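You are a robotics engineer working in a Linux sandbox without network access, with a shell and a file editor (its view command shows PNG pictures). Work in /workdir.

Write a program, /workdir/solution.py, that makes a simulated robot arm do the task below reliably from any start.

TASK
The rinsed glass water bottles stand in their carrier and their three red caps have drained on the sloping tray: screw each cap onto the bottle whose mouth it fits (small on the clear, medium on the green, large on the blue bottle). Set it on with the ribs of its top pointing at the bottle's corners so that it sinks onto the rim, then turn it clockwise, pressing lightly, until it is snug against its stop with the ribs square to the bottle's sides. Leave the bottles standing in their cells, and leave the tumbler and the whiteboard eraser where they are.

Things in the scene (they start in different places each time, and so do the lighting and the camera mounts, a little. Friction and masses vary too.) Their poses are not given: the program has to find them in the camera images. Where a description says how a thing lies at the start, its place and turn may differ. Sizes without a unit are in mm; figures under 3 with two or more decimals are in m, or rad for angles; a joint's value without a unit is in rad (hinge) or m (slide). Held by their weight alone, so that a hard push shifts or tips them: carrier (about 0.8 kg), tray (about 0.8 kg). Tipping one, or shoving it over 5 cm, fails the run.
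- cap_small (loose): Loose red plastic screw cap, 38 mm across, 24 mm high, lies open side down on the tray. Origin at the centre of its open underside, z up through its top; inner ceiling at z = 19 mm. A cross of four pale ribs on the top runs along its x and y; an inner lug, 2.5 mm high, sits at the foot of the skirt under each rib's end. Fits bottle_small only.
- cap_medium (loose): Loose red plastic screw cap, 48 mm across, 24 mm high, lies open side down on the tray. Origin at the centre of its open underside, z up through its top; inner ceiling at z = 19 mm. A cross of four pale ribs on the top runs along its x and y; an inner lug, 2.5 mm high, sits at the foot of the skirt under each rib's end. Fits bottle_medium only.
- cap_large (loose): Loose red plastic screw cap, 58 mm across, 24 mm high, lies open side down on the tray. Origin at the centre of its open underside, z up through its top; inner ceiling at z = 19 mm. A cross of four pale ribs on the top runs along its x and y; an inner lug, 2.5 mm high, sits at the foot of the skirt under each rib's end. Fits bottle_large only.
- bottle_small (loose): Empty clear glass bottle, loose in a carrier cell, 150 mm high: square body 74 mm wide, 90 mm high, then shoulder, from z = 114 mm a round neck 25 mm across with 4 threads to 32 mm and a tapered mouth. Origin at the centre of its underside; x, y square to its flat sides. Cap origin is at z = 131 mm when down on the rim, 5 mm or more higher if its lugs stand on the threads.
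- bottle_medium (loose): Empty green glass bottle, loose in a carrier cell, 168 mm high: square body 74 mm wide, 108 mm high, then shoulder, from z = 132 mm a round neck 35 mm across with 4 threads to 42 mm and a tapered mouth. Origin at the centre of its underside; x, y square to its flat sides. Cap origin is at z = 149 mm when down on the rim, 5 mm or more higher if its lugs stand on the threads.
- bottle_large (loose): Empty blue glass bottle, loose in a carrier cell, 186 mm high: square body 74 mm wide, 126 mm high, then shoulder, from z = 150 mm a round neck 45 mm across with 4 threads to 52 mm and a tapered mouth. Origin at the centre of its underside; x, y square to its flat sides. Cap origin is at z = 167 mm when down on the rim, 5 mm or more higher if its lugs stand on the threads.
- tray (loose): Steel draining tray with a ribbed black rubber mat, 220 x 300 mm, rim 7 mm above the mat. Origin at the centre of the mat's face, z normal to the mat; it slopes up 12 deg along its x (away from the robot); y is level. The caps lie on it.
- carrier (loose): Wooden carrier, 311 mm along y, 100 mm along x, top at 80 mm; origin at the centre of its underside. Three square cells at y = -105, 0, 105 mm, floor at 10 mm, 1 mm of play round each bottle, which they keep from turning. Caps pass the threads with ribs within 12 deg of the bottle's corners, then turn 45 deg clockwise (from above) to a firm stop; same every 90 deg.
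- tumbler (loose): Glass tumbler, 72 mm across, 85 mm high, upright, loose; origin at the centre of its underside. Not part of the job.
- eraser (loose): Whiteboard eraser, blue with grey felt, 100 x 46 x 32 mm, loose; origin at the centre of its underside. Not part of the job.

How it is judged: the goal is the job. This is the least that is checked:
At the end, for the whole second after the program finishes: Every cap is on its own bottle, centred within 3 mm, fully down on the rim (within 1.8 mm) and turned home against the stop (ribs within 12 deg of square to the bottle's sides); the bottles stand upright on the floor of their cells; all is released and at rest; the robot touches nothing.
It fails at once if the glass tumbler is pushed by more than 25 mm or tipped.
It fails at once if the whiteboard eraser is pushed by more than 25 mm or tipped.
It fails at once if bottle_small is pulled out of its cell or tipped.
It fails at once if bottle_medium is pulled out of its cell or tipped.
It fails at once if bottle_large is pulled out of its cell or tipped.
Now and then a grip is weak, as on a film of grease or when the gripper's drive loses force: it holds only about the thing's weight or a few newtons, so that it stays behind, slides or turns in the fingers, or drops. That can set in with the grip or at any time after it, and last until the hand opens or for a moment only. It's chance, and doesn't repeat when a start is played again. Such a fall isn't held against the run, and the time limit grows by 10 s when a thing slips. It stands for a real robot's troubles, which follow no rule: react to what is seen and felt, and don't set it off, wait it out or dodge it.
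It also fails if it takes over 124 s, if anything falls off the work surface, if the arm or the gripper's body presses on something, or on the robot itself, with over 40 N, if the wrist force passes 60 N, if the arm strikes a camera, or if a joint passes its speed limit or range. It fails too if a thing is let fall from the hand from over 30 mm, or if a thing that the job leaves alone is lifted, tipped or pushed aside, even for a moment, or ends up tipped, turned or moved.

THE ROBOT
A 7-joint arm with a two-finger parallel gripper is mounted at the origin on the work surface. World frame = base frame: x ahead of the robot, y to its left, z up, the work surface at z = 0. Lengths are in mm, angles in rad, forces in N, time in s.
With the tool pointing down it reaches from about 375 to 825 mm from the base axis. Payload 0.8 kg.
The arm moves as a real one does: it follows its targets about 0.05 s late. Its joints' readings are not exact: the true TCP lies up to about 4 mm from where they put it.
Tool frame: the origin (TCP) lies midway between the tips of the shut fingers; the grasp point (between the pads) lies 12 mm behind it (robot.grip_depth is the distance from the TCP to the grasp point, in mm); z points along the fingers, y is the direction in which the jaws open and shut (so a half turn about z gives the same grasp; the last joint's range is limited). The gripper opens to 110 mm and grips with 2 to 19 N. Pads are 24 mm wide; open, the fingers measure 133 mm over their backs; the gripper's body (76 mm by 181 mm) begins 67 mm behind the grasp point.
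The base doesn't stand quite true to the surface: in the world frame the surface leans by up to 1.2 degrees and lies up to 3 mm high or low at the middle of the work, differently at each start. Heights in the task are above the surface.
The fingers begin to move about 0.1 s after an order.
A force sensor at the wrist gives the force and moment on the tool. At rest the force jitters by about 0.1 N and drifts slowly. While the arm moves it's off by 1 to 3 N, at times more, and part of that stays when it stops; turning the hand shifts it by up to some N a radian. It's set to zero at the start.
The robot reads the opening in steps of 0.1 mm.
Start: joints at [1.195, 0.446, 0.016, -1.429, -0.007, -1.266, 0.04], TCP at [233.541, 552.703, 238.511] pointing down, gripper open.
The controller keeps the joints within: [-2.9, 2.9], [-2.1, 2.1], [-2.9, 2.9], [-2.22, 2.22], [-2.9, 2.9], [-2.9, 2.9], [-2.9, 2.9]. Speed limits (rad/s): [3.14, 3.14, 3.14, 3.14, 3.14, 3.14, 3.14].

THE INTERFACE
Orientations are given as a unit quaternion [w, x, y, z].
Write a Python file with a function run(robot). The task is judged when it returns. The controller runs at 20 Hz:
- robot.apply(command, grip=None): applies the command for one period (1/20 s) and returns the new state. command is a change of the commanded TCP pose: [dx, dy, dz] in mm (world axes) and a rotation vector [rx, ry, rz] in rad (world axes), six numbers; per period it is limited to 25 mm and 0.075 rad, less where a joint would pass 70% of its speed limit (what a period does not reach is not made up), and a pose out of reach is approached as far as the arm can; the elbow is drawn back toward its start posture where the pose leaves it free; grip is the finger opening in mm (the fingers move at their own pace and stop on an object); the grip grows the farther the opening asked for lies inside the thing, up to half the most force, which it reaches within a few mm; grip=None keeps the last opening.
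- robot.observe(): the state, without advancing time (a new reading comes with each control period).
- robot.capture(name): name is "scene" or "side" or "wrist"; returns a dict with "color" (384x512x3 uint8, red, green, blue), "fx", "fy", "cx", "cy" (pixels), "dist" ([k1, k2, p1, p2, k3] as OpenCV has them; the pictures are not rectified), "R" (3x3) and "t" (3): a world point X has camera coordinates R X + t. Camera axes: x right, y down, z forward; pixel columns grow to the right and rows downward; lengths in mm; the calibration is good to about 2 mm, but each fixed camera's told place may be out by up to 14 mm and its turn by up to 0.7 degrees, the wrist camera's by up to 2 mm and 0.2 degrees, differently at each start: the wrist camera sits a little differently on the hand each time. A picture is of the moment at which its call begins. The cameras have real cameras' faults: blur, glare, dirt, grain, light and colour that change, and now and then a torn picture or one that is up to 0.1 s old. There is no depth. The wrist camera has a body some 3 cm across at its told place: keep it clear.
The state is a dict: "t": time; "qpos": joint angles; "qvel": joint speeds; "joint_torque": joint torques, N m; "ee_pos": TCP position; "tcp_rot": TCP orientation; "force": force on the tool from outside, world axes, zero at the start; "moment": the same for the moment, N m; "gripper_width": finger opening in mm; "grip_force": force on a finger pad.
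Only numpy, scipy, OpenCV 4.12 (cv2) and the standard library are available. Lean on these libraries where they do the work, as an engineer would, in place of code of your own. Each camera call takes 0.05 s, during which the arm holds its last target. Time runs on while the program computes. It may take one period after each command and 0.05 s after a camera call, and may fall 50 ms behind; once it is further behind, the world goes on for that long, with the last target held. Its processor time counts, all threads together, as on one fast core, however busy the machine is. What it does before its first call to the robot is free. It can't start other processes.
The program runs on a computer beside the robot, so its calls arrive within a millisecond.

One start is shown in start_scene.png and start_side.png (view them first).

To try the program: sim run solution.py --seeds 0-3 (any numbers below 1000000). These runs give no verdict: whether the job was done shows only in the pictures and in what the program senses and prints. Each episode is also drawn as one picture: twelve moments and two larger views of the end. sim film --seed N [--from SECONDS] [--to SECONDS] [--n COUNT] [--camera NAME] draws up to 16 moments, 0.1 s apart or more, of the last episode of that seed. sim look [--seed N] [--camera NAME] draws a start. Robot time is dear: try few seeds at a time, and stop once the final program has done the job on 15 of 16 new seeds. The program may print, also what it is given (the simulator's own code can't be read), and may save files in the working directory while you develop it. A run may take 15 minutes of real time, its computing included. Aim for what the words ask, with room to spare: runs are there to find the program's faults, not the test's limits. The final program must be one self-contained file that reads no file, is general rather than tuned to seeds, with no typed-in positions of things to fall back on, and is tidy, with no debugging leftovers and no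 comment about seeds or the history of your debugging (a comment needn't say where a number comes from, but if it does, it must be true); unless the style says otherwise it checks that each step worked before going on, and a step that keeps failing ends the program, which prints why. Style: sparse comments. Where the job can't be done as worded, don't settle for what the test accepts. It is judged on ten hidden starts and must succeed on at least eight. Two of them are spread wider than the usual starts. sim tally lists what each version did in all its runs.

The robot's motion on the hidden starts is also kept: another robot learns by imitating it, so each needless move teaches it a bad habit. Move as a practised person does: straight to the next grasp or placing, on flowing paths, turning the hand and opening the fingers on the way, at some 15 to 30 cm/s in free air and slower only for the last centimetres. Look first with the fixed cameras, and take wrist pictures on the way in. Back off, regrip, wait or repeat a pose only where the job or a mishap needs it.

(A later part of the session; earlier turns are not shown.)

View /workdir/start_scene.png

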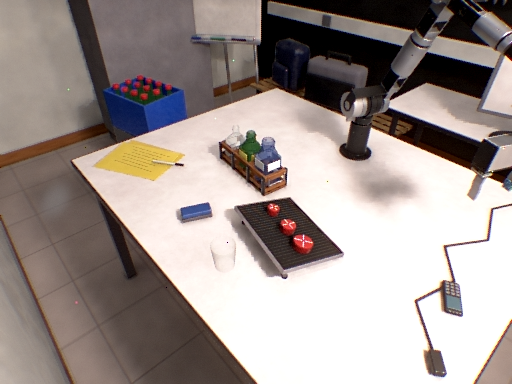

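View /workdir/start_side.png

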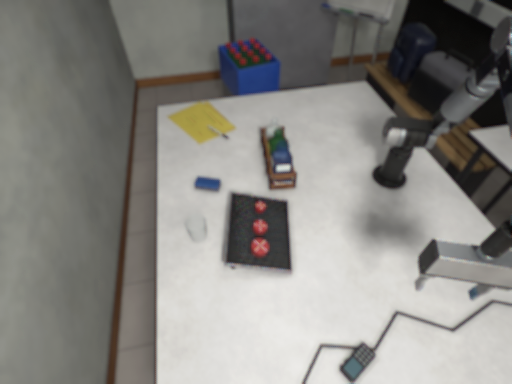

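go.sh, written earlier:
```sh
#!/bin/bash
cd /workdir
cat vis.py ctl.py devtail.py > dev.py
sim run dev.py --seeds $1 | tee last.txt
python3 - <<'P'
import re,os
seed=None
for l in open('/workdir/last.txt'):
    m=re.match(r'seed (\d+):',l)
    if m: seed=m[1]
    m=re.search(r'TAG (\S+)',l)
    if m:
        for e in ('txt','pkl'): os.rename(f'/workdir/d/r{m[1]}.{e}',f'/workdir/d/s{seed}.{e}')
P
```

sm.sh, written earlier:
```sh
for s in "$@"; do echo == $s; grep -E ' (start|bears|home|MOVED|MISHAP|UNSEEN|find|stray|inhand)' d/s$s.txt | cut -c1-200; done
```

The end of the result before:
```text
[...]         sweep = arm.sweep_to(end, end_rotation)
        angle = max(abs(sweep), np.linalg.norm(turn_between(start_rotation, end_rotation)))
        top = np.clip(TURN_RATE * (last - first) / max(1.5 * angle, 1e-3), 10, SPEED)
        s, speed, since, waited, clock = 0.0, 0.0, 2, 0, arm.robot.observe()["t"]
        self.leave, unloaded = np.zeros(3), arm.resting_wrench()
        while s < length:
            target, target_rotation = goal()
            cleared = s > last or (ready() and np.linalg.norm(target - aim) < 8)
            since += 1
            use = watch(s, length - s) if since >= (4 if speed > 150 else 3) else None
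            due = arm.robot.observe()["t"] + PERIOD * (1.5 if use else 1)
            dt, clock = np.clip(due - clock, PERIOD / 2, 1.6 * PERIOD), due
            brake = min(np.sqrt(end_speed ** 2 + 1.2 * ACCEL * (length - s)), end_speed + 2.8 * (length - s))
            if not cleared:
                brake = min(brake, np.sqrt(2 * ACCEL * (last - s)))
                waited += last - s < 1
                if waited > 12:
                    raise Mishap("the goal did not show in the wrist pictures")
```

```bash
cd /workdir && cat ctl.py
```

```bash
cd /workdir && cat devcfg.py devtail.py go.sh build.py sm.sh; cat d/s16.txt | tail -40
```

```text


def locate_caps(views, tray):
    """Rough poses of the caps on the mat, smallest first."""
    on_tray = np.linalg.norm(GRID - tray[:2], axis=2) < 180
    maps = [on_tray * top_view([v], [soft(v.crimson, 0.12, 0.25)], (tray[2] + CAP_HEIGHT / 2,)) for v in views]
    middles = [np.tensordot(m, GRID, 2) / (m.sum() + 1e-6) for m in maps]
    shift = (middles[1] - middles[0]) / 2
    if np.linalg.norm(shift) > 35:
        shift *= 0
    red, spots = maps[0], []
    for _ in range(3):
        spot = peak(red, 12)[0]
        near = np.linalg.norm(GRID - spot, axis=2) < 42
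        spots.append((float(red[near].sum()), spot + shift))
        red[near] = 0
    normal = frame(tray)[:, 2]
    return [np.r_[spot, tray[2] + (CAP_HEIGHT - (spot - tray[:2]) @ normal[:2]) / normal[2], tray[3:]]
            for _, spot in sorted(spots, key=lambda s: s[0])]


class Estimate:
    """A pose fused from several sightings; those that are doubtful or disagree count for less."""

    def __init__(self, pose, spread, confirmed=False):
        self.prior, self.spread = pose.copy(), np.array(spread, float)
        self.pose, self.sights = pose.copy(), []
        self.confirmed = confirmed

    def add(self, pose, information, doubt):
        self.sights = self.sights[-19:] + [[pose, information, doubt]]
        sights = [(p, np.linalg.solve(np.eye(6) + i @ d, i)) for p, i, d in self.sights]
        weights = np.ones(len(sights))
        for _ in range(5):
            total, pull = np.diag(self.spread ** -2.0), np.zeros(6)
            for w, (p, i) in zip(weights, sights):
                total += w * i
                pull += w * i @ (p - self.prior)
            self.pose = self.prior + np.linalg.solve(total, pull)
            weights = [1 / (1 + (p - self.pose) @ i @ (p - self.pose) / 6) for p, i in sights]

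    def move_to(self, position):
        self.pose[:3] = self.prior[:3] = position

    def age(self, drift):
        for sight in self.sights:
            sight[2] = sight[2] + np.diag([drift ** 2] * 3 + [0] * 3)


# ---------------------------------------------------------------- arm

PERIOD = 0.05
SPEED = 280.0
ACCEL = 600.0
TURN_RATE = 1.15


class Failure(Exception):
    """The job cannot go on."""


class Mishap(Exception):
    """A step went wrong in a way that another try may mend."""


def smooth(u):
    u = np.clip(u, 0, 1)
    return u * u * (3 - 2 * u)


def limited(v, most):
    return v * min(1, most / max(np.linalg.norm(v), 1e-9))


def turn_between(start, end):
    return Rotation.from_matrix(end @ start.T).as_rotvec()


def turned(rotation, vector):
    return Rotation.from_rotvec(vector).as_matrix() @ rotation


def bearing(v):
    return np.arctan2(v[1], v[0])


def hand_rotation(axis, yaw):
    """The hand pointing against an upward axis, its camera on the side of the given bearing."""
    y = unit(np.cross((np.cos(yaw), np.sin(yaw), 0), axis))
    return np.c_[np.cross(axis, y), y, -axis]


def swing(start, end, sweep, share):
    """A rotation part of the way from one to another, going round the vertical by the sweep."""
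    return rot_z(share * sweep) @ turned(start, share * turn_between(start, rot_z(-sweep) @ end))


def pitched(axis, yaw, pitch):
    """As hand_rotation, with the fingers swung toward the camera's side."""
    rotation = hand_rotation(axis, yaw)
    return turned(rotation, pitch * rotation[:, 1])


def pose_of(centre, axes):
    lean = unit(np.cross(UP, axes[:, 2])) * np.arccos(np.clip(axes[2, 2], -1, 1))
    return np.r_[centre, lean[:2], bearing(turned(axes, -lean)[:, 0])]


class Arm:
    """The robot, with its commanded pose p, R kept track of."""

    def __init__(self, robot):
        self.robot, self.recent = robot, []
        self.read(robot.observe())
        self.p, self.R = self.tcp, self.rotation
        self.sent = (self.p, self.R)
        self.opening, self.velocity = self.width, np.zeros(3)
        shot = robot.capture("wrist")
        self.mount = (shot["R"] @ self.tcp + shot["t"], shot["R"] @ self.rotation)

    def read(self, state):
        self.time, self.width, self.grip_force = state["t"], state["gripper_width"], state["grip_force"]
        self.joints, self.tcp = state["qpos"], np.array(state["ee_pos"], float)
        self.rotation = Rotation.from_quat(state["tcp_rot"], scalar_first=True).as_matrix()
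        self.wrench = np.r_[state["force"], state["moment"]]
        self.recent = self.recent[-3:] + [self.wrench]

    def resting_wrench(self):
        return np.mean(self.recent, 0)

    def step(self, p=None, R=None, opening=None):
        self.p = self.p if p is None else p
        self.R = self.R if R is None else R
        self.opening = self.opening if opening is None else float(opening)
        shift = limited(self.p - self.sent[0], 24)
        turn = limited(turn_between(self.sent[1], self.R), 0.072)
        base = wrap(bearing(self.sent[0] + shift) - bearing(self.sent[0]))
        turn[2] = np.clip(turn[2], base - 0.085, base + 0.085)  # the last joint undoes the base's swing
        self.sent = (self.sent[0] + shift, turned(self.sent[1], turn))
        before, then = self.tcp, self.time
        self.read(self.robot.apply(np.r_[shift, turn], self.opening))
        self.velocity = (self.tcp - before) / max(self.time - then, PERIOD)
        if abs(self.joints[6]) > 2.85 or abs(self.joints[2]) > 1.3:
            raise Failure("the arm would have to wind itself up")

    def sweep_to(self, end, rotation):
        """Turn about the vertical to a pose, the way round that the last joint allows."""
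        here, there = bearing(self.p), bearing(end)
        return there + wrap(bearing(rotation[:, 0]) - there) - here - wrap(bearing(self.R[:, 0]) - here)

    def make_up(self):
        """When slow and in free air, make up for motion that the controller has cut short."""
        lag = self.p - self.tcp - 0.07 * self.velocity
        twist = turn_between(self.rotation, self.R)
        self.sent = (self.sent[0] - 0.3 * (lag - limited(lag, 5)),
                     turned(self.sent[1], -0.3 * (twist - limited(twist, 0.03))))

    def look(self):
        """A wrist picture. It may be a moment old, so the hand's pose is taken from the camera's."""
        view = View(self.robot.capture("wrist"))
        view.set_hand(view.centre + view.R.T @ self.mount[0], view.R.T @ self.mount[1], self.width)
        return view

    def doubt(self, distance):
        """Covariance of the place a wrist picture was taken from: blur and delay grow with speed."""
        slip = 0.02 * self.velocity
        doubt = np.diag([1.0, 1.0, 4.0, 0, 0, 0]) * (distance / 300) ** 2
        doubt[:3, :3] += np.outer(slip, slip) + 0.1 * (slip @ slip) * np.eye(3)
        doubt[3:, 3:] = np.eye(3) * (0.005 ** 2 + 1e-5 * (slip @ slip))
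        return doubt

    def glide(self, end, end_rotation=None, opening=None, speed=100):
        """A short straight move from rest to rest."""
        start, start_rotation = self.p, self.R
        turn = np.zeros(3) if end_rotation is None else turn_between(start_rotation, end_rotation)
        seconds = 1.5 * max(np.linalg.norm(end - start) / speed, np.linalg.norm(turn) / TURN_RATE, 0.15)
        for share in smooth(np.linspace(0, 1, int(seconds / PERIOD) + 2)[1:]):
            self.step(start + share * (end - start), turned(start_rotation, share * turn), opening)

    def halt(self):
        velocity = self.velocity
        while np.linalg.norm(velocity) > 1:
            velocity = velocity - limited(velocity, 2 * ACCEL * PERIOD)
            self.step(self.p + velocity * PERIOD)


def arc(start, leave, end, arrive, handles):
    """Straight out, a Bezier curve, straight in: its points and the distance run to each."""
    a, d = start + leave, end + arrive
    b, c = a + unit(leave) * handles[0], d + unit(arrive) * handles[1]
    u = np.linspace(0, 1, 41)[:, None]
    curve = (1 - u) ** 3 * a + 3 * u * (1 - u) ** 2 * b + 3 * u * u * (1 - u) * c + u ** 3 * d
    points = np.vstack([start, curve, end])
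    return points, np.r_[0, np.cumsum(np.linalg.norm(np.diff(points, axis=0), axis=1) + 1e-6)]


# ---------------------------------------------------------------- the job

GRIP_DEPTH = 18.0  # of the fingertips below a gripped cap's top
FINGER_GAP = 9.0
FINGER_THICKNESS = 12.0
SQUEEZE = 12.0
HOVER = 28.0  # height above the seat from which a cap is felt down
PRESS = 2.8
SENSOR_LEVER = 0.18  # m, from the force sensor to the cap
SET_ON = np.radians(50)
SNUG = (0.11, 0.135, 0.16)  # N m
WEAK = 4.0
BUMP = 20.0
LOWEST = 10.0
TRIES = 6
WIDE_OPEN = 110.0
REACH = (380.0, 800.0)
WRIST_LENGTH = 200.0
LAYING_RADIUS, LAYING_PITCH = 490.0, 0.95
CAP_SPREAD = np.array([30, 30, 12, 0.015, 0.015, 3])
SIGHT_SPREAD = np.array([15, 15, 20, 0.02, 0.02, 1])


class Job:
    def __init__(self, robot):
        self.arm = Arm(robot)
        self.todo = [0, 1, 2]
        self.held = self.in_hand = self.zero = None
        self.leave, self.weak = np.zeros(3), 0
        for _ in range(3):
            views = self.fixed_views()
            carrier, self.tray = locate_carrier(views), locate_tray(views)
            if carrier is not None and self.tray is not None:
                break
        else:
            raise Failure("the carrier or the tray is not to be seen")
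        self.order = carrier[1]
        self.carrier = Estimate(carrier[0], (20, 20, 4, 0.008, 0.008, 0.1))
        self.caps = [Estimate(pose, CAP_SPREAD) for pose in locate_caps(views, self.tray)]
        log("start", self.order, D(carrier[0]), D(self.tray), *[c.pose[:3] for c in self.caps])

    def fixed_views(self):
        shots = [self.arm.robot.capture(name) for name in ("scene", "side")]
        return [View(shot) for shot in shots]

    def seat_in_carrier(self, size):
        return np.array([0, CELLS[self.order.index(size)], SEAT[size] + CAP_HEIGHT + SEAT_BIAS])

    def seat(self, size):
        """Centre of the top of a cap that is down on its bottle."""
        return place(self.carrier.pose, self.seat_in_carrier(size))

    def off_square(self, pose):
        """How far ribs at this pose must turn clockwise to be square, from -9 to 81 degrees."""
        return (pose[5] - self.carrier.pose[5] + 0.16) % QUARTER - 0.16

    def on_tray(self, point):
        x, y, _ = (point - self.tray[:3]) @ frame(self.tray)
        return abs(x) < 110 and abs(y) < 150

    def on_bottle(self, size, pose):
        offset = pose[:3] - self.seat(size)
        return np.linalg.norm(offset[:2]) < 8 and abs(offset[2]) < 14 and np.linalg.norm(pose[3:5]) < 0.2

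    def held_pose(self, view=None):
        """Pose of the held cap, now or when a picture was taken."""
        tcp, hand = (view.tcp, view.hand) if view else (self.arm.tcp, self.arm.rotation)
        return pose_of(tcp + hand @ self.in_hand[0], hand @ self.in_hand[1])

    def note_in_hand(self, view, pose):
        self.in_hand = (view.hand.T @ (pose[:3] - view.tcp), view.hand.T @ frame(pose))

    # ------------------------------------------------------------ watching

    def near(self, pose, distance):
        return np.linalg.norm(self.arm.tcp[:2] - pose[:2]) < distance

    def watch_carrier(self, view):
        for size in range(3):
            if size not in self.todo:
                view.paint(view.hidden, cap_shape(size, 4) + self.seat(size))
        if self.held is not None:
            view.paint(view.hidden, place(self.held_pose(view), cap_shape(self.held, 3)))
        carrier = self.carrier
        fit = fit_carrier(view, carrier.pose, self.order, carrier.spread, 0 if carrier.confirmed else 48)
        if fit and np.linalg.eigvalsh(fit[1][:2, :2])[0] > 3:
            carrier.add(*fit, self.arm.doubt(np.linalg.norm(view.centre - fit[0][:3])))
            carrier.confirmed = len(carrier.sights) > 1 and np.linalg.norm((fit[0] - carrier.pose)[:2]) < 4
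        else:
            carrier.confirmed = False
        log("carrier", D(carrier.pose), fit and D(fit[0]), self.held is not None and (self.seat(self.held), fit and place(fit[0], self.seat_in_carrier(self.held))))

    def spot_caps(self, view):
        """Look for caps on the mat that the wrist camera has not made out yet."""
        normal, fits = frame(self.tray)[:, 2], 0
        for _, middle, across, whole in red_blobs(view):
            top = view.hit(middle, self.tray[:3] + normal * CAP_HEIGHT / 2, normal) + normal * CAP_HEIGHT / 2
            apart = {s: np.linalg.norm(self.caps[s].pose[:3] - top) for s in self.todo}
            nearest = min(apart, key=apart.get)
            if (self.caps[nearest].confirmed and apart[nearest] < 40) or np.linalg.norm(top - self.tray[:3]) > 190:
                continue
            if not whole:
                if 14 < apart[nearest] < 45:
                    self.caps[nearest].move_to(top)
                continue
            radius = across / 2 / view.zoom(top)
            unknown = [s for s in self.todo if not self.caps[s].confirmed]
            for size in sorted(unknown, key=lambda s: abs(CAP_RADIUS[s] - radius) + min(apart[s], 60) / 15):
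                fits += 1
                fit = fits <= 3 and fit_cap(view, size, np.r_[top, self.tray[3:]], SIGHT_SPREAD)
                log("spot", size, top, float(radius), fit and D(fit[0]))
                if fit and abs(fit[0][2] - top[2]) < 0.08 * view.depth(top):
                    self.identify(size, nearest, fit[0])
                    self.caps[size].add(*fit, self.arm.doubt(view.depth(top)))
                    break

    def identify(self, size, nearest, pose):
        """Put a cap where it was seen, and correct the fixed cameras' guesses for the others."""
        if not self.caps[nearest].confirmed:
            self.caps[size], self.caps[nearest] = self.caps[nearest], self.caps[size]
        shift = np.r_[(pose - self.caps[size].pose)[:2], 0]
        if np.linalg.norm(shift) < 50 and not any(cap.confirmed for cap in self.caps):
            self.tray[:3] += shift
            for cap in self.caps:
                cap.move_to(cap.pose[:3] + shift)
        self.caps[size] = Estimate(np.r_[pose[:3], self.tray[3:5], pose[5]], CAP_SPREAD, confirmed=True)

    def sight_cap(self, view, size):
        cap = self.caps[size]
        fit = fit_cap(view, size, cap.pose.copy(), SIGHT_SPREAD)
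        log("sight", size, fit and D(fit[0]), D(cap.pose))
        if fit and abs(fit[0][2] - cap.pose[2]) < 0.08 * view.depth(cap.pose[:3]):
            fit[0][5] = cap.pose[5] + wrap(fit[0][5] - cap.pose[5], QUARTER)
            cap.add(*fit, self.arm.doubt(view.depth(fit[0][:3])))
            cap.confirmed = True
            return True
        return False

    def watch_held(self, view):
        """Follow the cap if it has moved in the fingers; says whether it could be made out."""
        known = self.held_pose(view)
        if ribs_lie_at(view, self.held, known):
            return True
        pivot = view.tcp - view.hand[:, 2] * GRIP_DEPTH / 2
        for tip in (0, 0.4, -0.4):
            turn = turned(np.eye(3), tip * view.hand[:, 1])
            start = pose_of(pivot + turn @ (known[:3] - pivot), turn @ frame(known))
< truncated lines 344-588 >
...e(100):
            side, press, _ = self.feel()
            borne = borne + 1 if press > 0.7 * PRESS and abs(arm.velocity[2]) < 4 else 0
            centred = np.linalg.norm(side) < 0.8
            yielding = yielding + 1 if centred and press > 1.2 else 0  # the cap creeps up in a weak grip
            if borne >= (2 if centred else 6) or yielding > 10 or self.height(size) < -LOWEST:
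                break
            sink = np.interp(self.height(size), (4, 12), (0.5, 1.5)) * np.interp(np.linalg.norm(side), (0.3, 1.2), (1, 0.3))
            self.give_way(0.45, sink)
        log("bears", size, self.held_pose()[:3] - self.seat(size))

    def turn_home(self, size):
        """Turn clockwise until it resists or has gone well past square; returns the turn left to square."""
        arm, left, rate, unloaded = self.arm, self.off_square(self.held_pose()), 0.0, 0
        while left > -0.23 and self.height(size) > -LOWEST:
            _, press, torque = self.feel()
            if torque > SNUG[size]:
                break
            unloaded = unloaded + 1 if press < 1.2 else 0
            in_gap = abs(left - QUARTER / 2) < 0.2
            if in_gap and (unloaded > 2 or arm.velocity[2] < -5):
                rate = 0.001
                self.give_way(0.4, 0.5, -rate)
            else:
                rate = min(rate + 0.008, np.interp(left, (0.0, 0.17), (0.012, 0.045)))
                self.give_way(0.25, 0.15, -rate)
            left -= rate
        return left

    def turn_back(self):
        """Unscrew to where the lugs are free."""
        angle = (SET_ON - self.off_square(self.held_pose()) + 0.2) % QUARTER - 0.2
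        steps = int(abs(angle) / 0.035) + 3
        for part in np.diff(smooth(np.linspace(0, 1, steps + 1))):
            self.give_way(0.3, 0.0, angle * part)

    def screw(self, size):
        self.press_on(size)
        if self.height(size) > 12:
            raise Mishap("the cap caught on the bottle's mouth")
        left = self.turn_home(size)
        snug = self.feel()[2] > SNUG[size]
        seen = any(self.watch_held(self.arm.look()) for _ in range(2))
        pose = self.held_pose()
        log("home", size, snug, np.degrees(left), np.degrees(self.off_square(pose)), pose[:3] - self.seat(size), self.in_hand[0])
        if snug and left < 0.03: pulltest(self)
        if snug and (self.off_square(pose) > 0.06 or np.linalg.norm((pose - self.carrier.pose)[3:5]) > 0.11):
            self.turn_back()
            raise Mishap("the cap jammed on the threads")
        self.release(size)
        if not (snug and seen and self.on_bottle(size, pose)):
            self.caps[size] = Estimate(pose, CAP_SPREAD, confirmed=True)
            raise Mishap("the cap did not come to its stop")

    # ------------------------------------------------------------ mishaps

    def ground_under(self, point):
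        """A point and the normal of the surface under a place: the mat or the table."""
        pose = self.tray if self.on_tray(point) else self.carrier.pose
        return pose[:3], frame(pose)[:, 2]

    def other_tops(self, size):
        return [self.caps[s].pose[:3] if s in self.todo else self.seat(s) for s in range(3) if s != size]

    def fit_upright(self, view, size, start):
        """Pose of a cap that lies on the mat or the table or, perhaps askew, on a bottle."""
        high = start[2] > self.carrier.pose[2] + BODY_TOP[0] and np.linalg.norm((start - self.carrier.pose)[:2]) < 140
        for lean in np.vstack([np.zeros(3), ring(0.45, 0, 6)])[:7 if high else 1]:
            leaning = start + np.r_[0, 0, 0, lean]
            fit = fit_cap(view, size, leaning, np.array([15, 15, 15, 0.1, 0.1, 1]))
            if fit:
                ground, normal = self.ground_under(fit[0][:3])
                if high or abs((fit[0][:3] - ground) @ normal - CAP_HEIGHT) < 20:
                    return fit[0]
        return None

    def recognise(self, view, size):
        """Centre and axis of this cap in a wrist picture; an upright one also gets a new estimate."""
        others = view.project(np.array(self.other_tops(size)))
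        starts, fallen = [self.caps[size].pose.copy()], [(0.75, None, None)]
        for hull, middle, across, whole in red_blobs(view):
            if whole and np.linalg.norm(others - middle, axis=1).min() > across / 2:
                distance = view.K[0, 0] * 2 * CAP_RADIUS[size] / across
                centre = view.hit(middle, view.centre + distance * view.R[2], view.R[2])
                starts.append(cap_pose(centre, self.ground_under(centre)[1]))
                log("cross", 1e3 * abs(rib_cross(view, size, starts[-1])))
                if distance > 190 and abs(rib_cross(view, size, starts[-1])) < 0.05:
                    ground = self.ground_under(view.hit(middle, self.tray[:3] + 15 * UP, frame(self.tray)[:, 2]))
                    fallen.append(fit_fallen(view, size, hull, middle, *ground))
        for start in starts:
            pose = self.fit_upright(view, size, start)
            if pose is not None:
                self.caps[size] = Estimate(pose, CAP_SPREAD, confirmed=True)
                up = frame(pose)[:, 2]
                return pose[:3] - up * CAP_HEIGHT / 2, up
        log("fallen", *fallen[1:])
        _, centre, up = max(fallen, key=lambda f: f[0])
        return None if centre is None else (centre, up)

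    def stray_place(self, size):
        """Where the fixed cameras see red that is none of the other caps."""
        views, best = self.fixed_views(), (0.08, None)
        for view in views:
            for top in self.other_tops(size):
                view.paint(view.hidden, cap_shape(2, 20) + top)
        red = [soft(v.crimson, 0.14, 0.25) * (1 - v.hidden) for v in views]
        for height in (15, 55, 110, 175):
            maps = [cv2.GaussianBlur(top_view([v], [r], (height,)), (0, 0), 2) for v, r in zip(views, red)]
            possible = (height < CARRIER_TOP) | (np.linalg.norm(GRID - self.carrier.pose[:2], axis=2) < 140)
            spot, strength = peak(possible * (np.sqrt(maps[0] * maps[1]) + 0.3 * np.maximum(*maps)), 8)
            best = max(best, (strength, np.r_[spot, height]), key=lambda b: b[0])
        return best[1]

    def hover_over(self, point, yaw, ahead):
        """Bring the open hand above a place to look at it."""
        rotation = hand_rotation(UP, yaw)
        end = point + 105 * UP + ahead * rotation[:, 0]
        end[:2] = unit(end[:2]) * np.clip(np.linalg.norm(end[:2]), *REACH)
        while self.clearance(end[None], rotation[None], WIDE_OPEN)[0] < 25:
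            end[2] += 15
        self.travel(lambda: (end, rotation), 2 * UP, WIDE_OPEN, end_speed=10)

    def search(self, size):
        """Centre and axis of a cap that is not where it should be, once it lies still."""
        arm, before = self.arm, None
        for attempt in range(12):
            found = self.recognise(arm.look(), size)
            log("find", found)
            if found and before and np.linalg.norm(found[0] - before[0]) < 3:
                return found
            if not found and not before and attempt % 3 == 1:
                spot = self.stray_place(size)
                log("stray", spot)
                spot = np.r_[arm.p[:2], 10 * attempt] if spot is None else spot
                self.hover_over(spot, bearing(spot), -20)
            before = found
            for _ in range(2):
                arm.step()
        raise Failure(f"the {NAMES[size]} cap has fallen and is not to be found")

    def top_end(self, size, centre, axis):
        """For a cap on its side: look at one end to tell which way its top faces."""
        view = self.arm.look()
        if abs(axis @ unit(view.centre - centre)) < 0.3:
            yaw = bearing(centre) + wrap(bearing(axis) - bearing(centre), np.pi)
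            self.hover_over(centre, yaw, 35)
            view = self.arm.look()
            centre, axis = self.recognise(view, size) or (centre, axis)
        if abs(axis[2]) > 0.7:
            return centre, axis
        axis = axis * np.sign(axis @ (view.centre - centre))
        return centre, axis if shows_top(view, size, centre, axis) else -axis

    def best_of(self, poses, width, costs, tray=True):
        """The cheapest of some hand poses, room and the wrist's reach allowing."""
        tcps, rotations = (np.array(column) for column in zip(*poses))
        room = self.clearance(tcps, rotations, width, tray)
        wrist = np.linalg.norm((tcps - WRIST_LENGTH * rotations[:, :, 2])[:, :2], axis=1)
        beyond = np.abs(wrist - np.clip(wrist, *REACH))
        best = np.argmin(costs + 0.1 * np.maximum(0, 25 - room) + 0.2 * beyond + 100 * (room < 0))
        if room[best] < 0 or beyond[best] > 15:
            raise Failure("a fallen cap lies where the hand cannot get at it")
        return poses[best]

    def turn_over(self, size, centre, up):
        """Give a fallen cap a quarter turn: from its back onto its side, or from there upright."""
        arm, normal, radial = self.arm, self.ground_under(centre)[1], bearing(centre)
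        width = 2 * (CAP_RADIUS[size] + FINGER_GAP)
        on_back = up[2] < -0.7
        if on_back:
            depth, ways = -4, [(yaw, -0.55) for yaw in np.arange(-1.8, 1.9, 0.2)]
        else:
            depth, ways = 6, [(np.clip(wrap(bearing(up) - radial), -2.6, 2.6), tip) for tip in (-0.4, -0.2, 0)]
        now = wrap(bearing(arm.R[:, 0]) - radial)
        rotations = [pitched(normal, radial + yaw, tip) for yaw, tip in ways]
        tcp, rotation = self.best_of([(centre + depth * r[:, 2], r) for r in rotations], width,
                                     np.array([0.3 * abs(abs(yaw) - QUARTER) + 0.1 * abs(yaw - now) + tip for yaw, tip in ways]),
                                     not self.on_tray(centre))
        self.travel(lambda: (tcp, rotation), -45 * rotation[:, 2], width)
        if on_back:
            self.lower(tcp - 20 * normal)
            arm.glide(arm.tcp + 2 * normal)
        self.close_on(size)
        self.note_in_hand(arm.look(), cap_pose(arm.tcp - 6 * arm.rotation[:, 2], up))

        twist = wrap(bearing(rotation[:, 0]) - radial)
        places = [(angle, side) for angle in np.arange(-1.2, 1.25, 0.1) for side in (-QUARTER, QUARTER)]
        spots = [rot_z(angle) @ (LAYING_RADIUS, 0, self.carrier.pose[2] + 45) for angle, _ in places]
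        poses = [(spot - 25 * UP, pitched(UP, angle + side, LAYING_PITCH)) for spot, (angle, side) in zip(spots, places)]
        costs = [np.linalg.norm(spot - centre) / 500 + 0.3 * abs(side - twist) for spot, (_, side) in zip(spots, places)]
        tcp, rotation = self.best_of(poses, WIDE_OPEN + 40, np.array(costs))
        self.leave = 50 * UP
        self.travel(lambda: (tcp + 25 * UP, rotation), 30 * UP, arm.opening)
        self.lower(tcp - 20 * UP)
        self.caps[size] = Estimate(np.r_[arm.tcp, 0, 0, 0], CAP_SPREAD)
        self.release(size)
        self.hover_over(arm.tcp, bearing(rotation[:, 0]), 35)

    def find(self, size):
        for _ in range(5):
            centre, up = self.search(size)
            if abs(up[2]) < 0.7:
                centre, up = self.top_end(size, centre, up)
            if up[2] > 0.7:
                if not REACH[0] - 50 < np.linalg.norm(centre[:2]) < REACH[1] + 15:
                    raise Failure(f"the {NAMES[size]} cap has fallen out of reach")
                return
            self.turn_over(size, centre, up)
        raise Failure(f"the {NAMES[size]} cap could not be turned upright")

    def lower(self, tcp):
        """Go slowly to a place, or until something is in the way."""
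        arm = self.arm
        zero = arm.resting_wrench()
        while np.linalg.norm(tcp - arm.p) > 0.1 and (arm.wrench - zero)[2] < 3:
            arm.step(arm.p + limited(tcp - arm.p, 1.2))

    def put_back(self, size):
        """Lower a badly held cap onto the place where it lay."""
        arm, pose = self.arm, self.caps[size].pose
        tcp, rotation = self.grasp_pose(size, bearing(arm.R[:, 0]))
        axis = frame(pose)[:, 2]
        if np.linalg.norm(arm.p - tcp) > 45:
            tcp, rotation = self.grasp_pose(size, self.choose_yaw(size, bearing(arm.R[:, 0])))
            self.leave = 25 * UP * self.near(self.seat(size), 40)
            self.travel(lambda: (tcp + 22 * axis, rotation), 15 * axis, arm.opening)
        self.lower(tcp)

    def recover(self, size):
        arm = self.arm
        arm.halt()
        if self.held is not None:
            if self.weak < 2 and self.watch_held(arm.look()) and self.sits_well():
                self.carrier.age(5)
                self.carrier.confirmed = False
                self.leave = max(HOVER - self.height(size), 5) * UP
                return
            if not self.on_bottle(size, self.held_pose()):
                self.put_back(size)
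        self.release(size)
        self.find(size)

    def over(self, size):
        """Whether the open fingers can close in on the cap from where they are."""
        pose = self.caps[size].pose
        offset = (pose[:3] - self.arm.p) @ self.arm.R
        return self.caps[size].confirmed and np.hypot(*offset[:2]) < 8 and offset[2] < 30

    def regrip(self, size):
        """Take a new hold of the cap; on its bottle, with room to turn."""
        arm, pose = self.arm, self.caps[size].pose
        yaw = bearing(arm.R[:, 0])
        if self.on_bottle(size, pose):
            pose[3:5] = self.carrier.pose[3:5]
            yaw = self.carrier.pose[5] + max(wrap(yaw - self.carrier.pose[5]), self.off_square(pose) - 0.8)
        arm.glide(*self.grasp_pose(size, yaw), speed=60)
        self.zero = arm.resting_wrench()
        self.grip(size)

    # ------------------------------------------------------------ the whole

    def cap_bottle(self, size):
        trouble = None
        for _ in range(TRIES):
            try:
                if trouble:
                    self.recover(size)
                if self.held is not None:
                    self.carry(size)
                else:
                    self.regrip(size) if self.over(size) else self.pick(size)
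                    if not self.on_bottle(size, self.held_pose()):
                        self.carry(size)
                self.screw(size)
                return
            except Mishap as mishap:
                trouble = f"{NAMES[size]} cap: {mishap}"
                print(f"{self.arm.time:.1f} s, {trouble}")
                log("MISHAP", trouble)
        raise Failure(f"{trouble}, after {TRIES} tries")

    def run(self):
        arm = self.arm
        while self.todo:
            size = min(self.todo, key=lambda s: np.linalg.norm(self.caps[s].pose[:2] - arm.p[:2]))
            self.cap_bottle(size)
            self.todo.remove(size)
        arm.glide(arm.p + 45 * UP, speed=150)
        print("All three caps are screwed home.")


def run(robot):
    try:
        Job(robot).run()
    except Failure as failure:
        print("Stopped:", failure)
```

```text
DEV={}
_carry=Job.carry;_step=Arm.step;S={'z':None,'done':set()}
def carry(job,size):
    if not S['done']:
        S['done'].add(size);rng=np.random.default_rng(int(job.tray[1]*7+job.tray[0]+1e4)+size+SALT)
        S['z']=job.arm.time+rng.uniform(0.5,1.9)
    return _carry(job,size)
def step(arm,p=None,R=None,opening=None):
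    if S['z'] and arm.time>S['z']:
        S['z']=None;print('drop at',arm.tcp,arm.velocity);keep=arm.opening;w=arm.width
        _step(arm,p,R,w+3);_step(arm,None,None,w+3);_step(arm,None,None,w+3);arm.opening=keep;S['keep']=keep;S['n']=8;return
    if S.get('n'): S['n']-=1;opening=S['keep'] if opening is None or opening<S['keep']+16 else opening
    return _step(arm,p,R,opening)
Job.carry=carry;Arm.step=step;SALT=5
_cb=Job.cap_bottle
def cb(job,size):
    _cb(job,size);raise Failure('dev: first cap done')
Job.cap_bottle=cb

import os,pickle
np.set_printoptions(precision=1,suppress=True,linewidth=200)
D=lambda p:np.r_[p[:3],np.degrees(p[3:])]
_L=[];_R=[None]
def log(*a):
    _L.append('%.2f '%_R[0].observe()['t']+' '.join('%.2f'%x if isinstance(x,float) else str(x) for x in a))
class Rec:
    def __init__(s,r): s.r=r;s.steps=[];s.pics=[];s.grip_depth=r.grip_depth
    def observe(s): return s.r.observe()
    def apply(s,c,g=None):
        st=s.r.apply(c,g);s.steps.append((st,np.array(c),g));return st
    def capture(s,n):
        st=s.r.observe();c=s.r.capture(n);s.pics.append((n,st,c));return c
_run=run
def run(robot):
    r=_R[0]=Rec(robot)
    try: _run(r)
    finally:
        tag='%d_%d'%(os.getpid(),int(r.pics[0][2]['t'][0]*100)%100000)
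        print('TAG',tag)
        open('/workdir/d/r%s.txt'%tag,'w').write('\n'.join(_L))
        pickle.dump((r.steps,r.pics),open('/workdir/d/r%s.pkl'%tag,'wb'))
def pulltest(job):
    if not DEV.get('pull'): return
    arm=job.arm;z=arm.tcp[2];out=[]
    for k in range(10):
        arm.step(arm.p+0.5*UP);out.append((arm.tcp[2]-z,job.feel()[1]))
    for k in range(3): arm.step();out.append((arm.tcp[2]-z,job.feel()[1]))
    log('pull',np.array(out)[3::3].ravel())
    for k in range(10): arm.step(arm.p-0.5*UP)
def devyaw(job): return DEV.get('yaw',{}).get(len(job.todo),0)
def devoff(job): return np.array(DEV.get("off",{}).get(len(job.todo),(0,0,0)))
exec(open('/workdir/devcfg.py').read())
#!/bin/bash
cd /workdir
cat vis.py ctl.py devtail.py > dev.py
sim run dev.py --seeds $1 | tee last.txt
python3 - <<'P'
import re,os
seed=None
for l in open('/workdir/last.txt'):
    m=re.match(r'seed (\d+):',l)
    if m: seed=m[1]
    m=re.search(r'TAG (\S+)',l)
    if m:
        for e in ('txt','pkl'): os.rename(f'/workdir/d/r{m[1]}.{e}',f'/workdir/d/s{seed}.{e}')
P
import re
s=open('vis.py').read()+open('ctl.py').read()
s=''.join(l for l in s.splitlines(True) if not re.match(r'\s*log\(',l) and 'pulltest' not in l)
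s=s.replace(' + devyaw(self)','').replace(' + devoff(self)','')
open('solution.py','w').write(s)
for s in "$@"; do echo == $s; grep -E ' (pale|end|pull|start|bears|home|MOVED|MISHAP|UNSEEN|find|stray|inhand)' d/s$s.txt | cut -c1-200; done
0.15 start (0, 2, 1) [475.7 205.3   0.    0.    0.   -4. ] [ 567.  -119.    45.     6.   -10.4   30. ] [525.7 -59.4  68.3] [ 600.7 -209.4   66.1] [ 560.7 -139.4   66.2]
1.50 carrier [470.2 189.   -0.5  -0.    0.1  -3.6] [470.6 187.6  -1.2  -0.1   0.5  -3.6] False
1.75 carrier [470.  188.6  -1.3  -0.    0.1  -3.8] [469.9 187.8  -2.9  -0.2   0.7  -4. ] False
2.00 carrier [470.3 188.5  -1.8  -0.1   0.1  -3.7] [471.  188.   -3.1  -0.4   0.1  -3.6] False
2.25 spot 0 [500.6 -80.8  61.4] 20.37 [498.6 -75.3  70.1   5.8 -10.5 -12.7]
2.25 sight 0 [498.5 -74.9  70.7   5.8 -10.5 -12.7] [498.6 -75.2  70.3   6.  -10.4 -12.7]
2.50 sight 0 [499.  -76.6  68.6   5.6 -10.6 -13. ] [498.5 -75.   70.6   6.  -10.4 -12.7]
2.75 sight 0 [498.9 -78.2  66.6   5.9 -10.7 -13.4] [498.7 -75.5  70.    5.9 -10.4 -12.8]
3.00 spot 2 [ 541.  -158.    67.3] 28.63 [ 541.6 -156.2   66.7    6.1  -10.2   45.3]
3.00 sight 0 [499.1 -77.8  65.8   5.9 -10.2 -13.4] [498.8 -76.3  69.1   5.9 -10.4 -13. ]
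3.25 sight 0 [499.  -77.8  67.    5.7  -9.9 -12.6] [498.8 -76.7  68.4   5.9 -10.4 -13.1]
3.45 sight 0 [499.1 -77.8  65.9   5.7 -10.1 -12.4] [499.  -77.5  67.6   5.8 -10.4 -13. ]
4.10 grip 0 37.40 9.50
4.15 inhand True [  0.2  -0.2 -17. ]
5.05 carrier [470.3 189.8  -1.8  -0.1   0.1  -3.7] [470.8 192.9  -1.6  -0.2  -0.3  -3.9] (array([463.8,  85.2, 165.8]), array([462.7,  88.7, 166.1]))
5.30 carrier [470.6 189.7  -1.   -0.1   0.   -3.7] [470.9 191.3   3.8  -0.3  -0.5  -3.5] (array([463.9,  85.2, 166.7]), array([463.1,  87.4, 171.8]))
5.50 carrier [470.5 190.3   0.3  -0.1  -0.   -3.6] [471.  191.1   7.2  -0.1  -0.5  -3.2] (array([463.9,  85.9, 168.1]), array([463.6,  86.6, 174.8]))
5.80 MOVED [-0.4 -0.  -6.8] [ 1.7 -1.3  0.1] 0.00
5.80 MISHAP small cap: the cap has slid too far in the fingers
5.90 MOVED [-1.6 -2.3 15.9] [-0.9 -0.6  7.2] 0.00
6.20 cross 77.04202
6.20 find (array([462.9,  89.4, 155.8]), array([-0., -0.,  1.]))
6.35 cross 95.308914
6.35 find (array([462.7,  89.5, 155.3]), array([ 0., -0.,  1.]))
```

```bash
cd /workdir && sed -n 340,592p ctl.py
```

```bash
cd /workdir && python3 -c "
import pickle,numpy as np
np.set_printoptions(precision=1,suppress=True,linewidth=200)
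st,p=pickle.load(open('d/s16.pkl','rb'))
for s,c,g in st:
    if s['t']>5.4: print('%.2f'%s['t'],np.array(s['ee_pos']),np.array(s['force']),s['gripper_width'],s['grip_force'],g)
"
```

```text
        pivot = view.tcp - view.hand[:, 2] * GRIP_DEPTH / 2
        for tip in (0, 0.4, -0.4):
            turn = turned(np.eye(3), tip * view.hand[:, 1])
            start = pose_of(pivot + turn @ (known[:3] - pivot), turn @ frame(known))
            fit = fit_cap(view, self.held, start, np.array([6, 6, 6, 0.1, 0.1, 1]))
            if fit:
                fit[0][5] = known[5] + wrap(fit[0][5] - known[5], QUARTER)
                self.note_in_hand(view, fit[0])
                log("MOVED", self.in_hand[0], np.degrees(fit[0][3:] - known[3:]), self.arm.grip_force)
                return True
        log("UNSEEN")
        return False

    def check_grip(self):
        self.weak = self.weak + 1 if self.held is not None and self.arm.grip_force < WEAK else 0
        if self.held is not None and self.arm.width < 2 * CAP_RADIUS[self.held] - SQUEEZE / 2:
            self.held = None
            raise Mishap("the cap slipped out of the fingers")

    # ------------------------------------------------------------ moving

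    def clearance(self, tcps, rotations, width, tray=True):
        """Distance from the hand to the bottles, carrier and tray at each of a series of poses."""
        reach = width / 2 + FINGER_THICKNESS
        hand = [box((-12, 12), (-reach, 0, reach), (0, -40)), box((-38, 0, 38), (-90, -45, 0, 45, 90), (-78,)),
                box((83,), (-6, 24), (-135,)), ring(45, -160, 6), ring(45, -240, 6)]
        if self.held is not None:
            hand.append(cap_shape(self.held)[48::6] @ self.in_hand[1].T + self.in_hand[0])
        points = np.einsum("nij,kj->nki", rotations, np.vstack(hand)) + tcps[:, None]
        x, y, z = np.moveaxis((points - self.carrier.pose[:3]) @ frame(self.carrier.pose), 2, 0)
        slack = 0 if self.carrier.sights else 25
        x = np.abs(x) - slack
        gaps = [np.max([x - 55, np.abs(y) - 165 - slack, z - CARRIER_TOP], 0)]
        for size, cell in zip(self.order, CELLS):
            gaps.append(np.max([x - 37, np.abs(y - cell) - 37 - slack, z - BODY_TOP[size] - 12], 0))
            gaps.append(np.maximum(np.hypot(x + slack, y - cell) - CAP_RADIUS[size] - slack, z - MOUTH[size] - 5))
        if tray:
            x, y, z = np.moveaxis((points - self.tray[:3]) @ frame(self.tray), 2, 0)
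            gaps.append(np.max([np.abs(x) - 114, np.abs(y) - 154, z - 7], 0))
        return np.min(gaps, (0, 2))

    def plan(self, end, end_rotation, arrive, width):
        """The shortest arc that keeps clear of the bottles."""
        arm = self.arm
        sweep, shares = arm.sweep_to(end, end_rotation), np.linspace(0, 1, 21)
        turning = np.array([swing(arm.R, end_rotation, sweep, share) for share in shares])
        least = np.clip(0.2 * np.linalg.norm((end - arm.p)[:2]), 3, 45)
        leave = self.leave if self.leave.any() else 0.01 * UP
        arcs = [arc(arm.p, leave, end, arrive, (least * self.leave.any() + a, least + b))
                for a in (0, 40, 90, 160, 250) for b in (0, 40, 90, 160, 250)]
        best = (-np.inf, None)
        for points, run in sorted(arcs, key=lambda a: a[1][-1]):
            along = run[1:-1:2] - run[1]
            rotations = turning[np.rint(20 * smooth(along / along[-1])).astype(int)]
            room = self.clearance(points[1:-1:2], rotations, width)
            needed = np.minimum(np.minimum(room[0] + 0.2 * along, room[-1] + 0.2 * (along[-1] - along)), 22)
            best = max(best, ((room - needed).min(), (points, run)), key=lambda b: b[0])
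            if best[0] > -1:
                break
        return best[1]

    def travel(self, goal, arrive, opening, watch=lambda gone, left: None, ready=lambda: True, end_speed=25):
        """Fly to a goal that the wrist pictures taken on the way keep correcting.

        watch(gone, left) gives a function for the next picture, or None if none is wanted.
        The last, straight part is entered only once ready() holds.
        """
        arm = self.arm
        end, end_rotation = aim, aim_rotation = goal()
        points, run = self.plan(end, end_rotation, arrive, arm.width if self.held is not None else max(opening, arm.width))
        start_rotation, first, last, length = arm.R, run[1], run[-2], run[-1]
        sweep = arm.sweep_to(end, end_rotation)
        angle = max(abs(sweep), np.linalg.norm(turn_between(start_rotation, end_rotation)))
        top = np.clip(TURN_RATE * (last - first) / max(1.5 * angle, 1e-3), 10, SPEED)
        s, speed, since, waited, clock = 0.0, 0.0, 2, 0, arm.robot.observe()["t"]
        self.leave, unloaded = np.zeros(3), arm.resting_wrench()
        while s < length:
            target, target_rotation = goal()
            cleared = s > last or (ready() and np.linalg.norm(target - aim) < 8)
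            since += 1
            use = watch(s, length - s) if since >= (4 if speed > 150 else 3) else None
            due = arm.robot.observe()["t"] + PERIOD * (1.5 if use else 1)
            dt, clock = np.clip(due - clock, PERIOD / 2, 1.6 * PERIOD), due
            brake = min(np.sqrt(end_speed ** 2 + 1.2 * ACCEL * (length - s)), end_speed + 2.8 * (length - s))
            if not cleared:
                brake = min(brake, np.sqrt(2 * ACCEL * (last - s)))
                waited += last - s < 1
                if waited > 12:
                    raise Mishap("the goal did not show in the wrist pictures")
            speed = min(speed + ACCEL * dt * (0.7 if s < first else 1), brake,
                        np.sqrt(top ** 2 + 2 * ACCEL * max(first - s, s - last, 0)), SPEED)
            s = min(length if cleared else last, s + speed * dt)
            aim = aim + limited(0.4 * (target - aim), 5)
            aim_rotation = turned(aim_rotation, limited(0.4 * turn_between(aim_rotation, target_rotation), 0.03))
            share = smooth((s - first) / (last - first))
            p = np.array([np.interp(s, run, points[:, k]) for k in range(3)]) + share * (aim - end)
            arm.step(p, swing(start_rotation, aim_rotation, sweep, share),
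                     opening if s >= first else None)
            self.check_grip()
            if s > first and np.linalg.norm((arm.wrench - unloaded)[:3]) > BUMP:
                arm.glide(arm.tcp + 15 * UP)
                raise Mishap("the hand ran into something")
            if s > last and speed < 80:
                arm.make_up()
            if use:
                use(arm.look())
                since = 0

    # ------------------------------------------------------------ picking

    def grasp_pose(self, size, yaw):
        pose = self.caps[size].pose
        axis = frame(pose)[:, 2]
        return pose[:3] - axis * GRIP_DEPTH, hand_rotation(axis, yaw)

    def choose_yaw(self, size, now):
        """Bearing of the hand that keeps it clear of other caps and of the bottles with little turning."""
        width = 2 * (CAP_RADIUS[size] + FINGER_GAP)
        yaws = bearing(self.caps[size].pose) + np.radians(np.arange(-100, 101, 5))
        tcps, rotations = (np.array(column) for column in zip(*(self.grasp_pose(size, yaw) for yaw in yaws)))
        cost = 0.8 * np.abs(yaws - now) + np.abs(yaws - self.carrier.pose[5] - QUARTER / 4)
        cost += 0.2 * np.maximum(0, 20 - self.clearance(tcps, rotations, width, not self.on_tray(tcps[0])))
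        for other in self.todo:
            if other != size:
                x, y, _ = np.abs((self.caps[other].pose[:3] - tcps[0]) @ rotations).T
                gap = np.hypot(np.maximum(x - 12, 0), np.maximum(y - width / 2 - FINGER_THICKNESS, 0))
                cost += 0.3 * np.maximum(0, CAP_RADIUS[other] + 12 - gap)
        return yaws[cost.argmin()]

    def pick(self, size):
        yaw, sightings = self.choose_yaw(size, bearing(self.arm.R[:, 0])), 0
        self.caps[size].age(3)

        def on_caps(view):
            nonlocal yaw, sightings
            if not all(self.caps[s].confirmed for s in self.todo):
                self.spot_caps(view)
            cap = self.caps[size]
            if cap.confirmed or self.near(cap.pose, 50):
                sightings += self.sight_cap(view, size)
            if self.arm.tcp[2] > cap.pose[2] + 70:
                yaw = self.choose_yaw(size, yaw)

        def watch(gone, left):
            if self.near(self.caps[size].pose, 220) and left > 10:
                return on_caps
            if len(self.carrier.sights) < 4 and self.near(self.carrier.pose, 180):
                return self.watch_carrier
            return None

        self.travel(lambda: self.grasp_pose(size, yaw), 40 * frame(self.caps[size].pose)[:, 2],
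                    2 * (CAP_RADIUS[size] + FINGER_GAP), watch, lambda: sightings > 0)
        self.grip(size)

    def close_on(self, size):
        arm, diameter = self.arm, 2 * CAP_RADIUS[size]
        for _ in range(14):
            before = arm.width
            arm.step(opening=diameter - SQUEEZE)
            if arm.grip_force > 8 and abs(arm.width - before) < 0.5:
                break
        log("grip", size, arm.width, arm.grip_force)
        self.leave = 30 * UP
        if abs(arm.width - diameter) > 3 or arm.grip_force < WEAK:
            raise Mishap("the fingers got no good hold of the cap")
        self.held, self.weak = size, 0

    def grip(self, size):
        self.close_on(size)
        view, pose = self.arm.look(), self.caps[size].pose
        seen = np.r_[pose[:3], pose_of(pose[:3], view.hand * (1, -1, -1))[3:5], pose[5]]
        fit = fit_cap(view, size, seen.copy(), np.array([4, 4, 2, 0.004, 0.004, 1]))
        self.note_in_hand(view, fit[0] if fit else seen)
        log("inhand", fit is not None, self.in_hand[0])

    def release(self, size):
        arm, opening = self.arm, 2 * (CAP_RADIUS[size] + FINGER_GAP)
        for _ in range(12):
            arm.step(opening=opening)
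            if arm.width > opening - FINGER_GAP - 2:
                break
        self.held = None
        self.leave = -28 * arm.R[:, 2]

    # ------------------------------------------------------------ capping

    def capping_pose(self, size, height, yaw):
        """Hand pose that holds the cap above its seat with the ribs at a yaw to the carrier."""
        centre, axes = self.in_hand
        carrier = frame(self.carrier.pose)
        rotation = carrier @ rot_z(yaw) @ axes.T
        return self.seat(size) + devoff(self) + height * carrier[:, 2] - rotation @ centre, rotation

    def carry(self, size):
        hand, carrier_yaw = bearing(self.arm.R[:, 0]), self.carrier.pose[5]
        yaw = self.held_pose()[5] - carrier_yaw + (carrier_yaw + QUARTER / 4 - hand) / 2
        yaw += wrap(SET_ON + devyaw(self) - yaw, QUARTER)
        self.carrier.age(1.5)
        sightings, looks, unseen = 0, 0, 0

        def on_both(view):
            nonlocal sightings, looks, unseen
            looks += 1
            unseen = 0 if self.watch_held(view) else unseen + 1
            if unseen > 2 or not self.sits_well():
                raise Mishap("the cap has slid too far in the fingers")
            if self.near(self.carrier.pose, 220):
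                self.watch_carrier(view)
                sightings += self.carrier.confirmed

        def watch(gone, left):
            if gone < 30 and self.weak > 1:
                raise Mishap("the grip went weak")
            lifted = gone > 12 and not looks
            return on_both if lifted or unseen or (left < 220 and self.near(self.carrier.pose, 220)) else None

        self.travel(lambda: self.capping_pose(size, HOVER, yaw), 22 * UP, self.arm.opening, watch,
                    lambda: sightings > 0 and not unseen, 30)
        self.zero = self.arm.resting_wrench()

    def sits_well(self):
        centre, axes = self.in_hand
        return abs(centre[0]) < 8 and centre[2] < -7 and axes[2, 2] < -np.cos(0.3)

    def height(self, size):
        return self.held_pose()[2] - self.seat(size)[2]

    def feel(self):
        """Side force (from the moments, which are the cleaner signal), press and torque on the cap."""
        wrench = self.arm.wrench - self.zero
        return np.array([-wrench[4], wrench[3]]) / SENSOR_LEVER, wrench[2], wrench[5]

    def give_way(self, gain, sink, turn=0.0):
        """One step: yield to the side force, sink toward a light press and turn about the cap's axis."""
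        arm = self.arm
        side, press, _ = self.feel()
        down = sink if press < 1.2 else np.clip(0.07 * (PRESS - press), -0.5, sink)
        p = arm.p + np.r_[limited(gain * (side - limited(side, 0.15)), 0.6), -down]
        if press > PRESS + 1.5:
            p[2] = max(p[2], arm.tcp[2] - 0.5)
        rotation = turned(arm.R, turn * frame(self.carrier.pose)[:, 2])
        arm.step(p + (arm.R - rotation) @ self.in_hand[0], rotation)
        self.check_grip()
        log("give", np.degrees(self.off_square(self.held_pose())), self.held_pose()[:3] - self.seat(self.held), arm.p - arm.tcp, *self.feel()[:2], int(1e3 * self.feel()[2]), arm.grip_force)

    def press_on(self, size):
        """Feel the cap down, sinking only as fast as it centres, until it bears."""
        arm, borne, yielding = self.arm, 0, 0
        for _ in range(100):
            side, press, _ = self.feel()
            borne = borne + 1 if press > 0.7 * PRESS and abs(arm.velocity[2]) < 4 else 0
            centred = np.linalg.norm(side) < 0.8
            yielding = yielding + 1 if centred and press > 1.2 else 0  # the cap creeps up in a weak grip
```

```text
5.45 [464.9  78.  206.3] [-2.4  1.5 -0.2] 37.400000000000006 9.500141143798828 26.0
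5.55 [465.9  85.4 203.5] [-0.4  0.1  1.1] 37.400000000000006 9.500313699245453 26.0
5.60 [466.2  85.9 199.1] [-1.3 -0.4 -0.2] 37.400000000000006 9.499860852956772 26.0
5.65 [465.3  86.1 194. ] [-1.7  0.4  0. ] 37.400000000000006 9.500102251768112 40.400000000000006
5.70 [464.2  86.3 189.2] [-0.3  0.4 -1.3] 37.400000000000006 9.500176906585693 40.400000000000006
5.75 [463.4  86.2 187.2] [-1.   0.5 -0.2] 39.160000000000004 0.0 40.400000000000006
5.85 [463.8  86.2 186.9] [-0.7  0.5 -0. ] 40.260000000000005 0.0 26.0
5.95 [464.1  86.1 186.7] [-0.9  0.8 -0.1] 37.290000000000006 0.0 56.0
6.00 [464.3  86.  186.5] [-0.5  1.2  0.2] 31.57 0.0 56.0
6.05 [464.2  86.  186. ] [-0.8  0.9 -0.2] 34.65 0.0 56.0
6.10 [464.   86.  185.5] [-0.5  0.6 -0.1] 40.370000000000005 0.0 56.0
6.15 [463.9  86.  185.2] [-0.9  0.4  0. ] 46.970000000000006 0.0 56.0
6.25 [463.8  85.9 185.5] [-0.7  0.3  0.2] 54.89 0.0 26.0
6.30 [463.9  85.8 185.7] [-0.8  0.4  0. ] 55.550000000000004 0.0 26.0
6.40 [464.   85.9 186.1] [-0.8  0.5  0.3] 47.190000000000005 0.0 26.0
6.45 [464.1  85.8 186. ] [-0.4 -0.2  0.5] 40.59 0.0 26.0
6.50 [464.1  85.9 185.3] [ 0.3 -0.  -0. ] 33.660000000000004 0.0 26.0
6.55 [464.1  86.1 184.1] [-1.   0.3  0. ] 28.71 0.0 26.0
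6.60 [464.   86.4 182.5] [-0.8 -0.8 -0.3] 26.950000000000003 0.0 26.0
6.65 [463.9  86.6 180.8] [-0.   0.2 -1.1] 26.29 0.0 26.0
6.70 [463.9  86.9 178.9] [-1.3  0.5 -0.2] 26.07 0.0 26.0
6.75 [463.9  87.2 177. ] [-1.  -0.4 -0.5] 26.07 0.0 26.0
6.80 [463.9  87.5 174.7] [-0.1 -0.2 -0.5] 25.96 0.0 26.0
6.85 [463.8  87.7 172.1] [-0.2 -0.1 -0.1] 25.96 0.0 26.0
6.90 [463.9  87.9 169.8] [-3.9  0.1 18.3] 25.96 9.164198460057378 26.0
6.95 [464.9  87.9 169.7] [-9.4 -0.7 34.8] 25.96 16.862561465241015 26.0
7.00 [466.3  88.  169.5] [-13.3  -0.4  41.6] 25.96 21.01408688351512 26.0
7.05 [467.4  88.  169.4] [-16.4  -0.5  52.3] 25.96 26.430520936846733 26.0
7.10 [469.5  87.9 169.3] [-16.2  -1.2  56.4] 25.96 28.6375779658556 26.0
```

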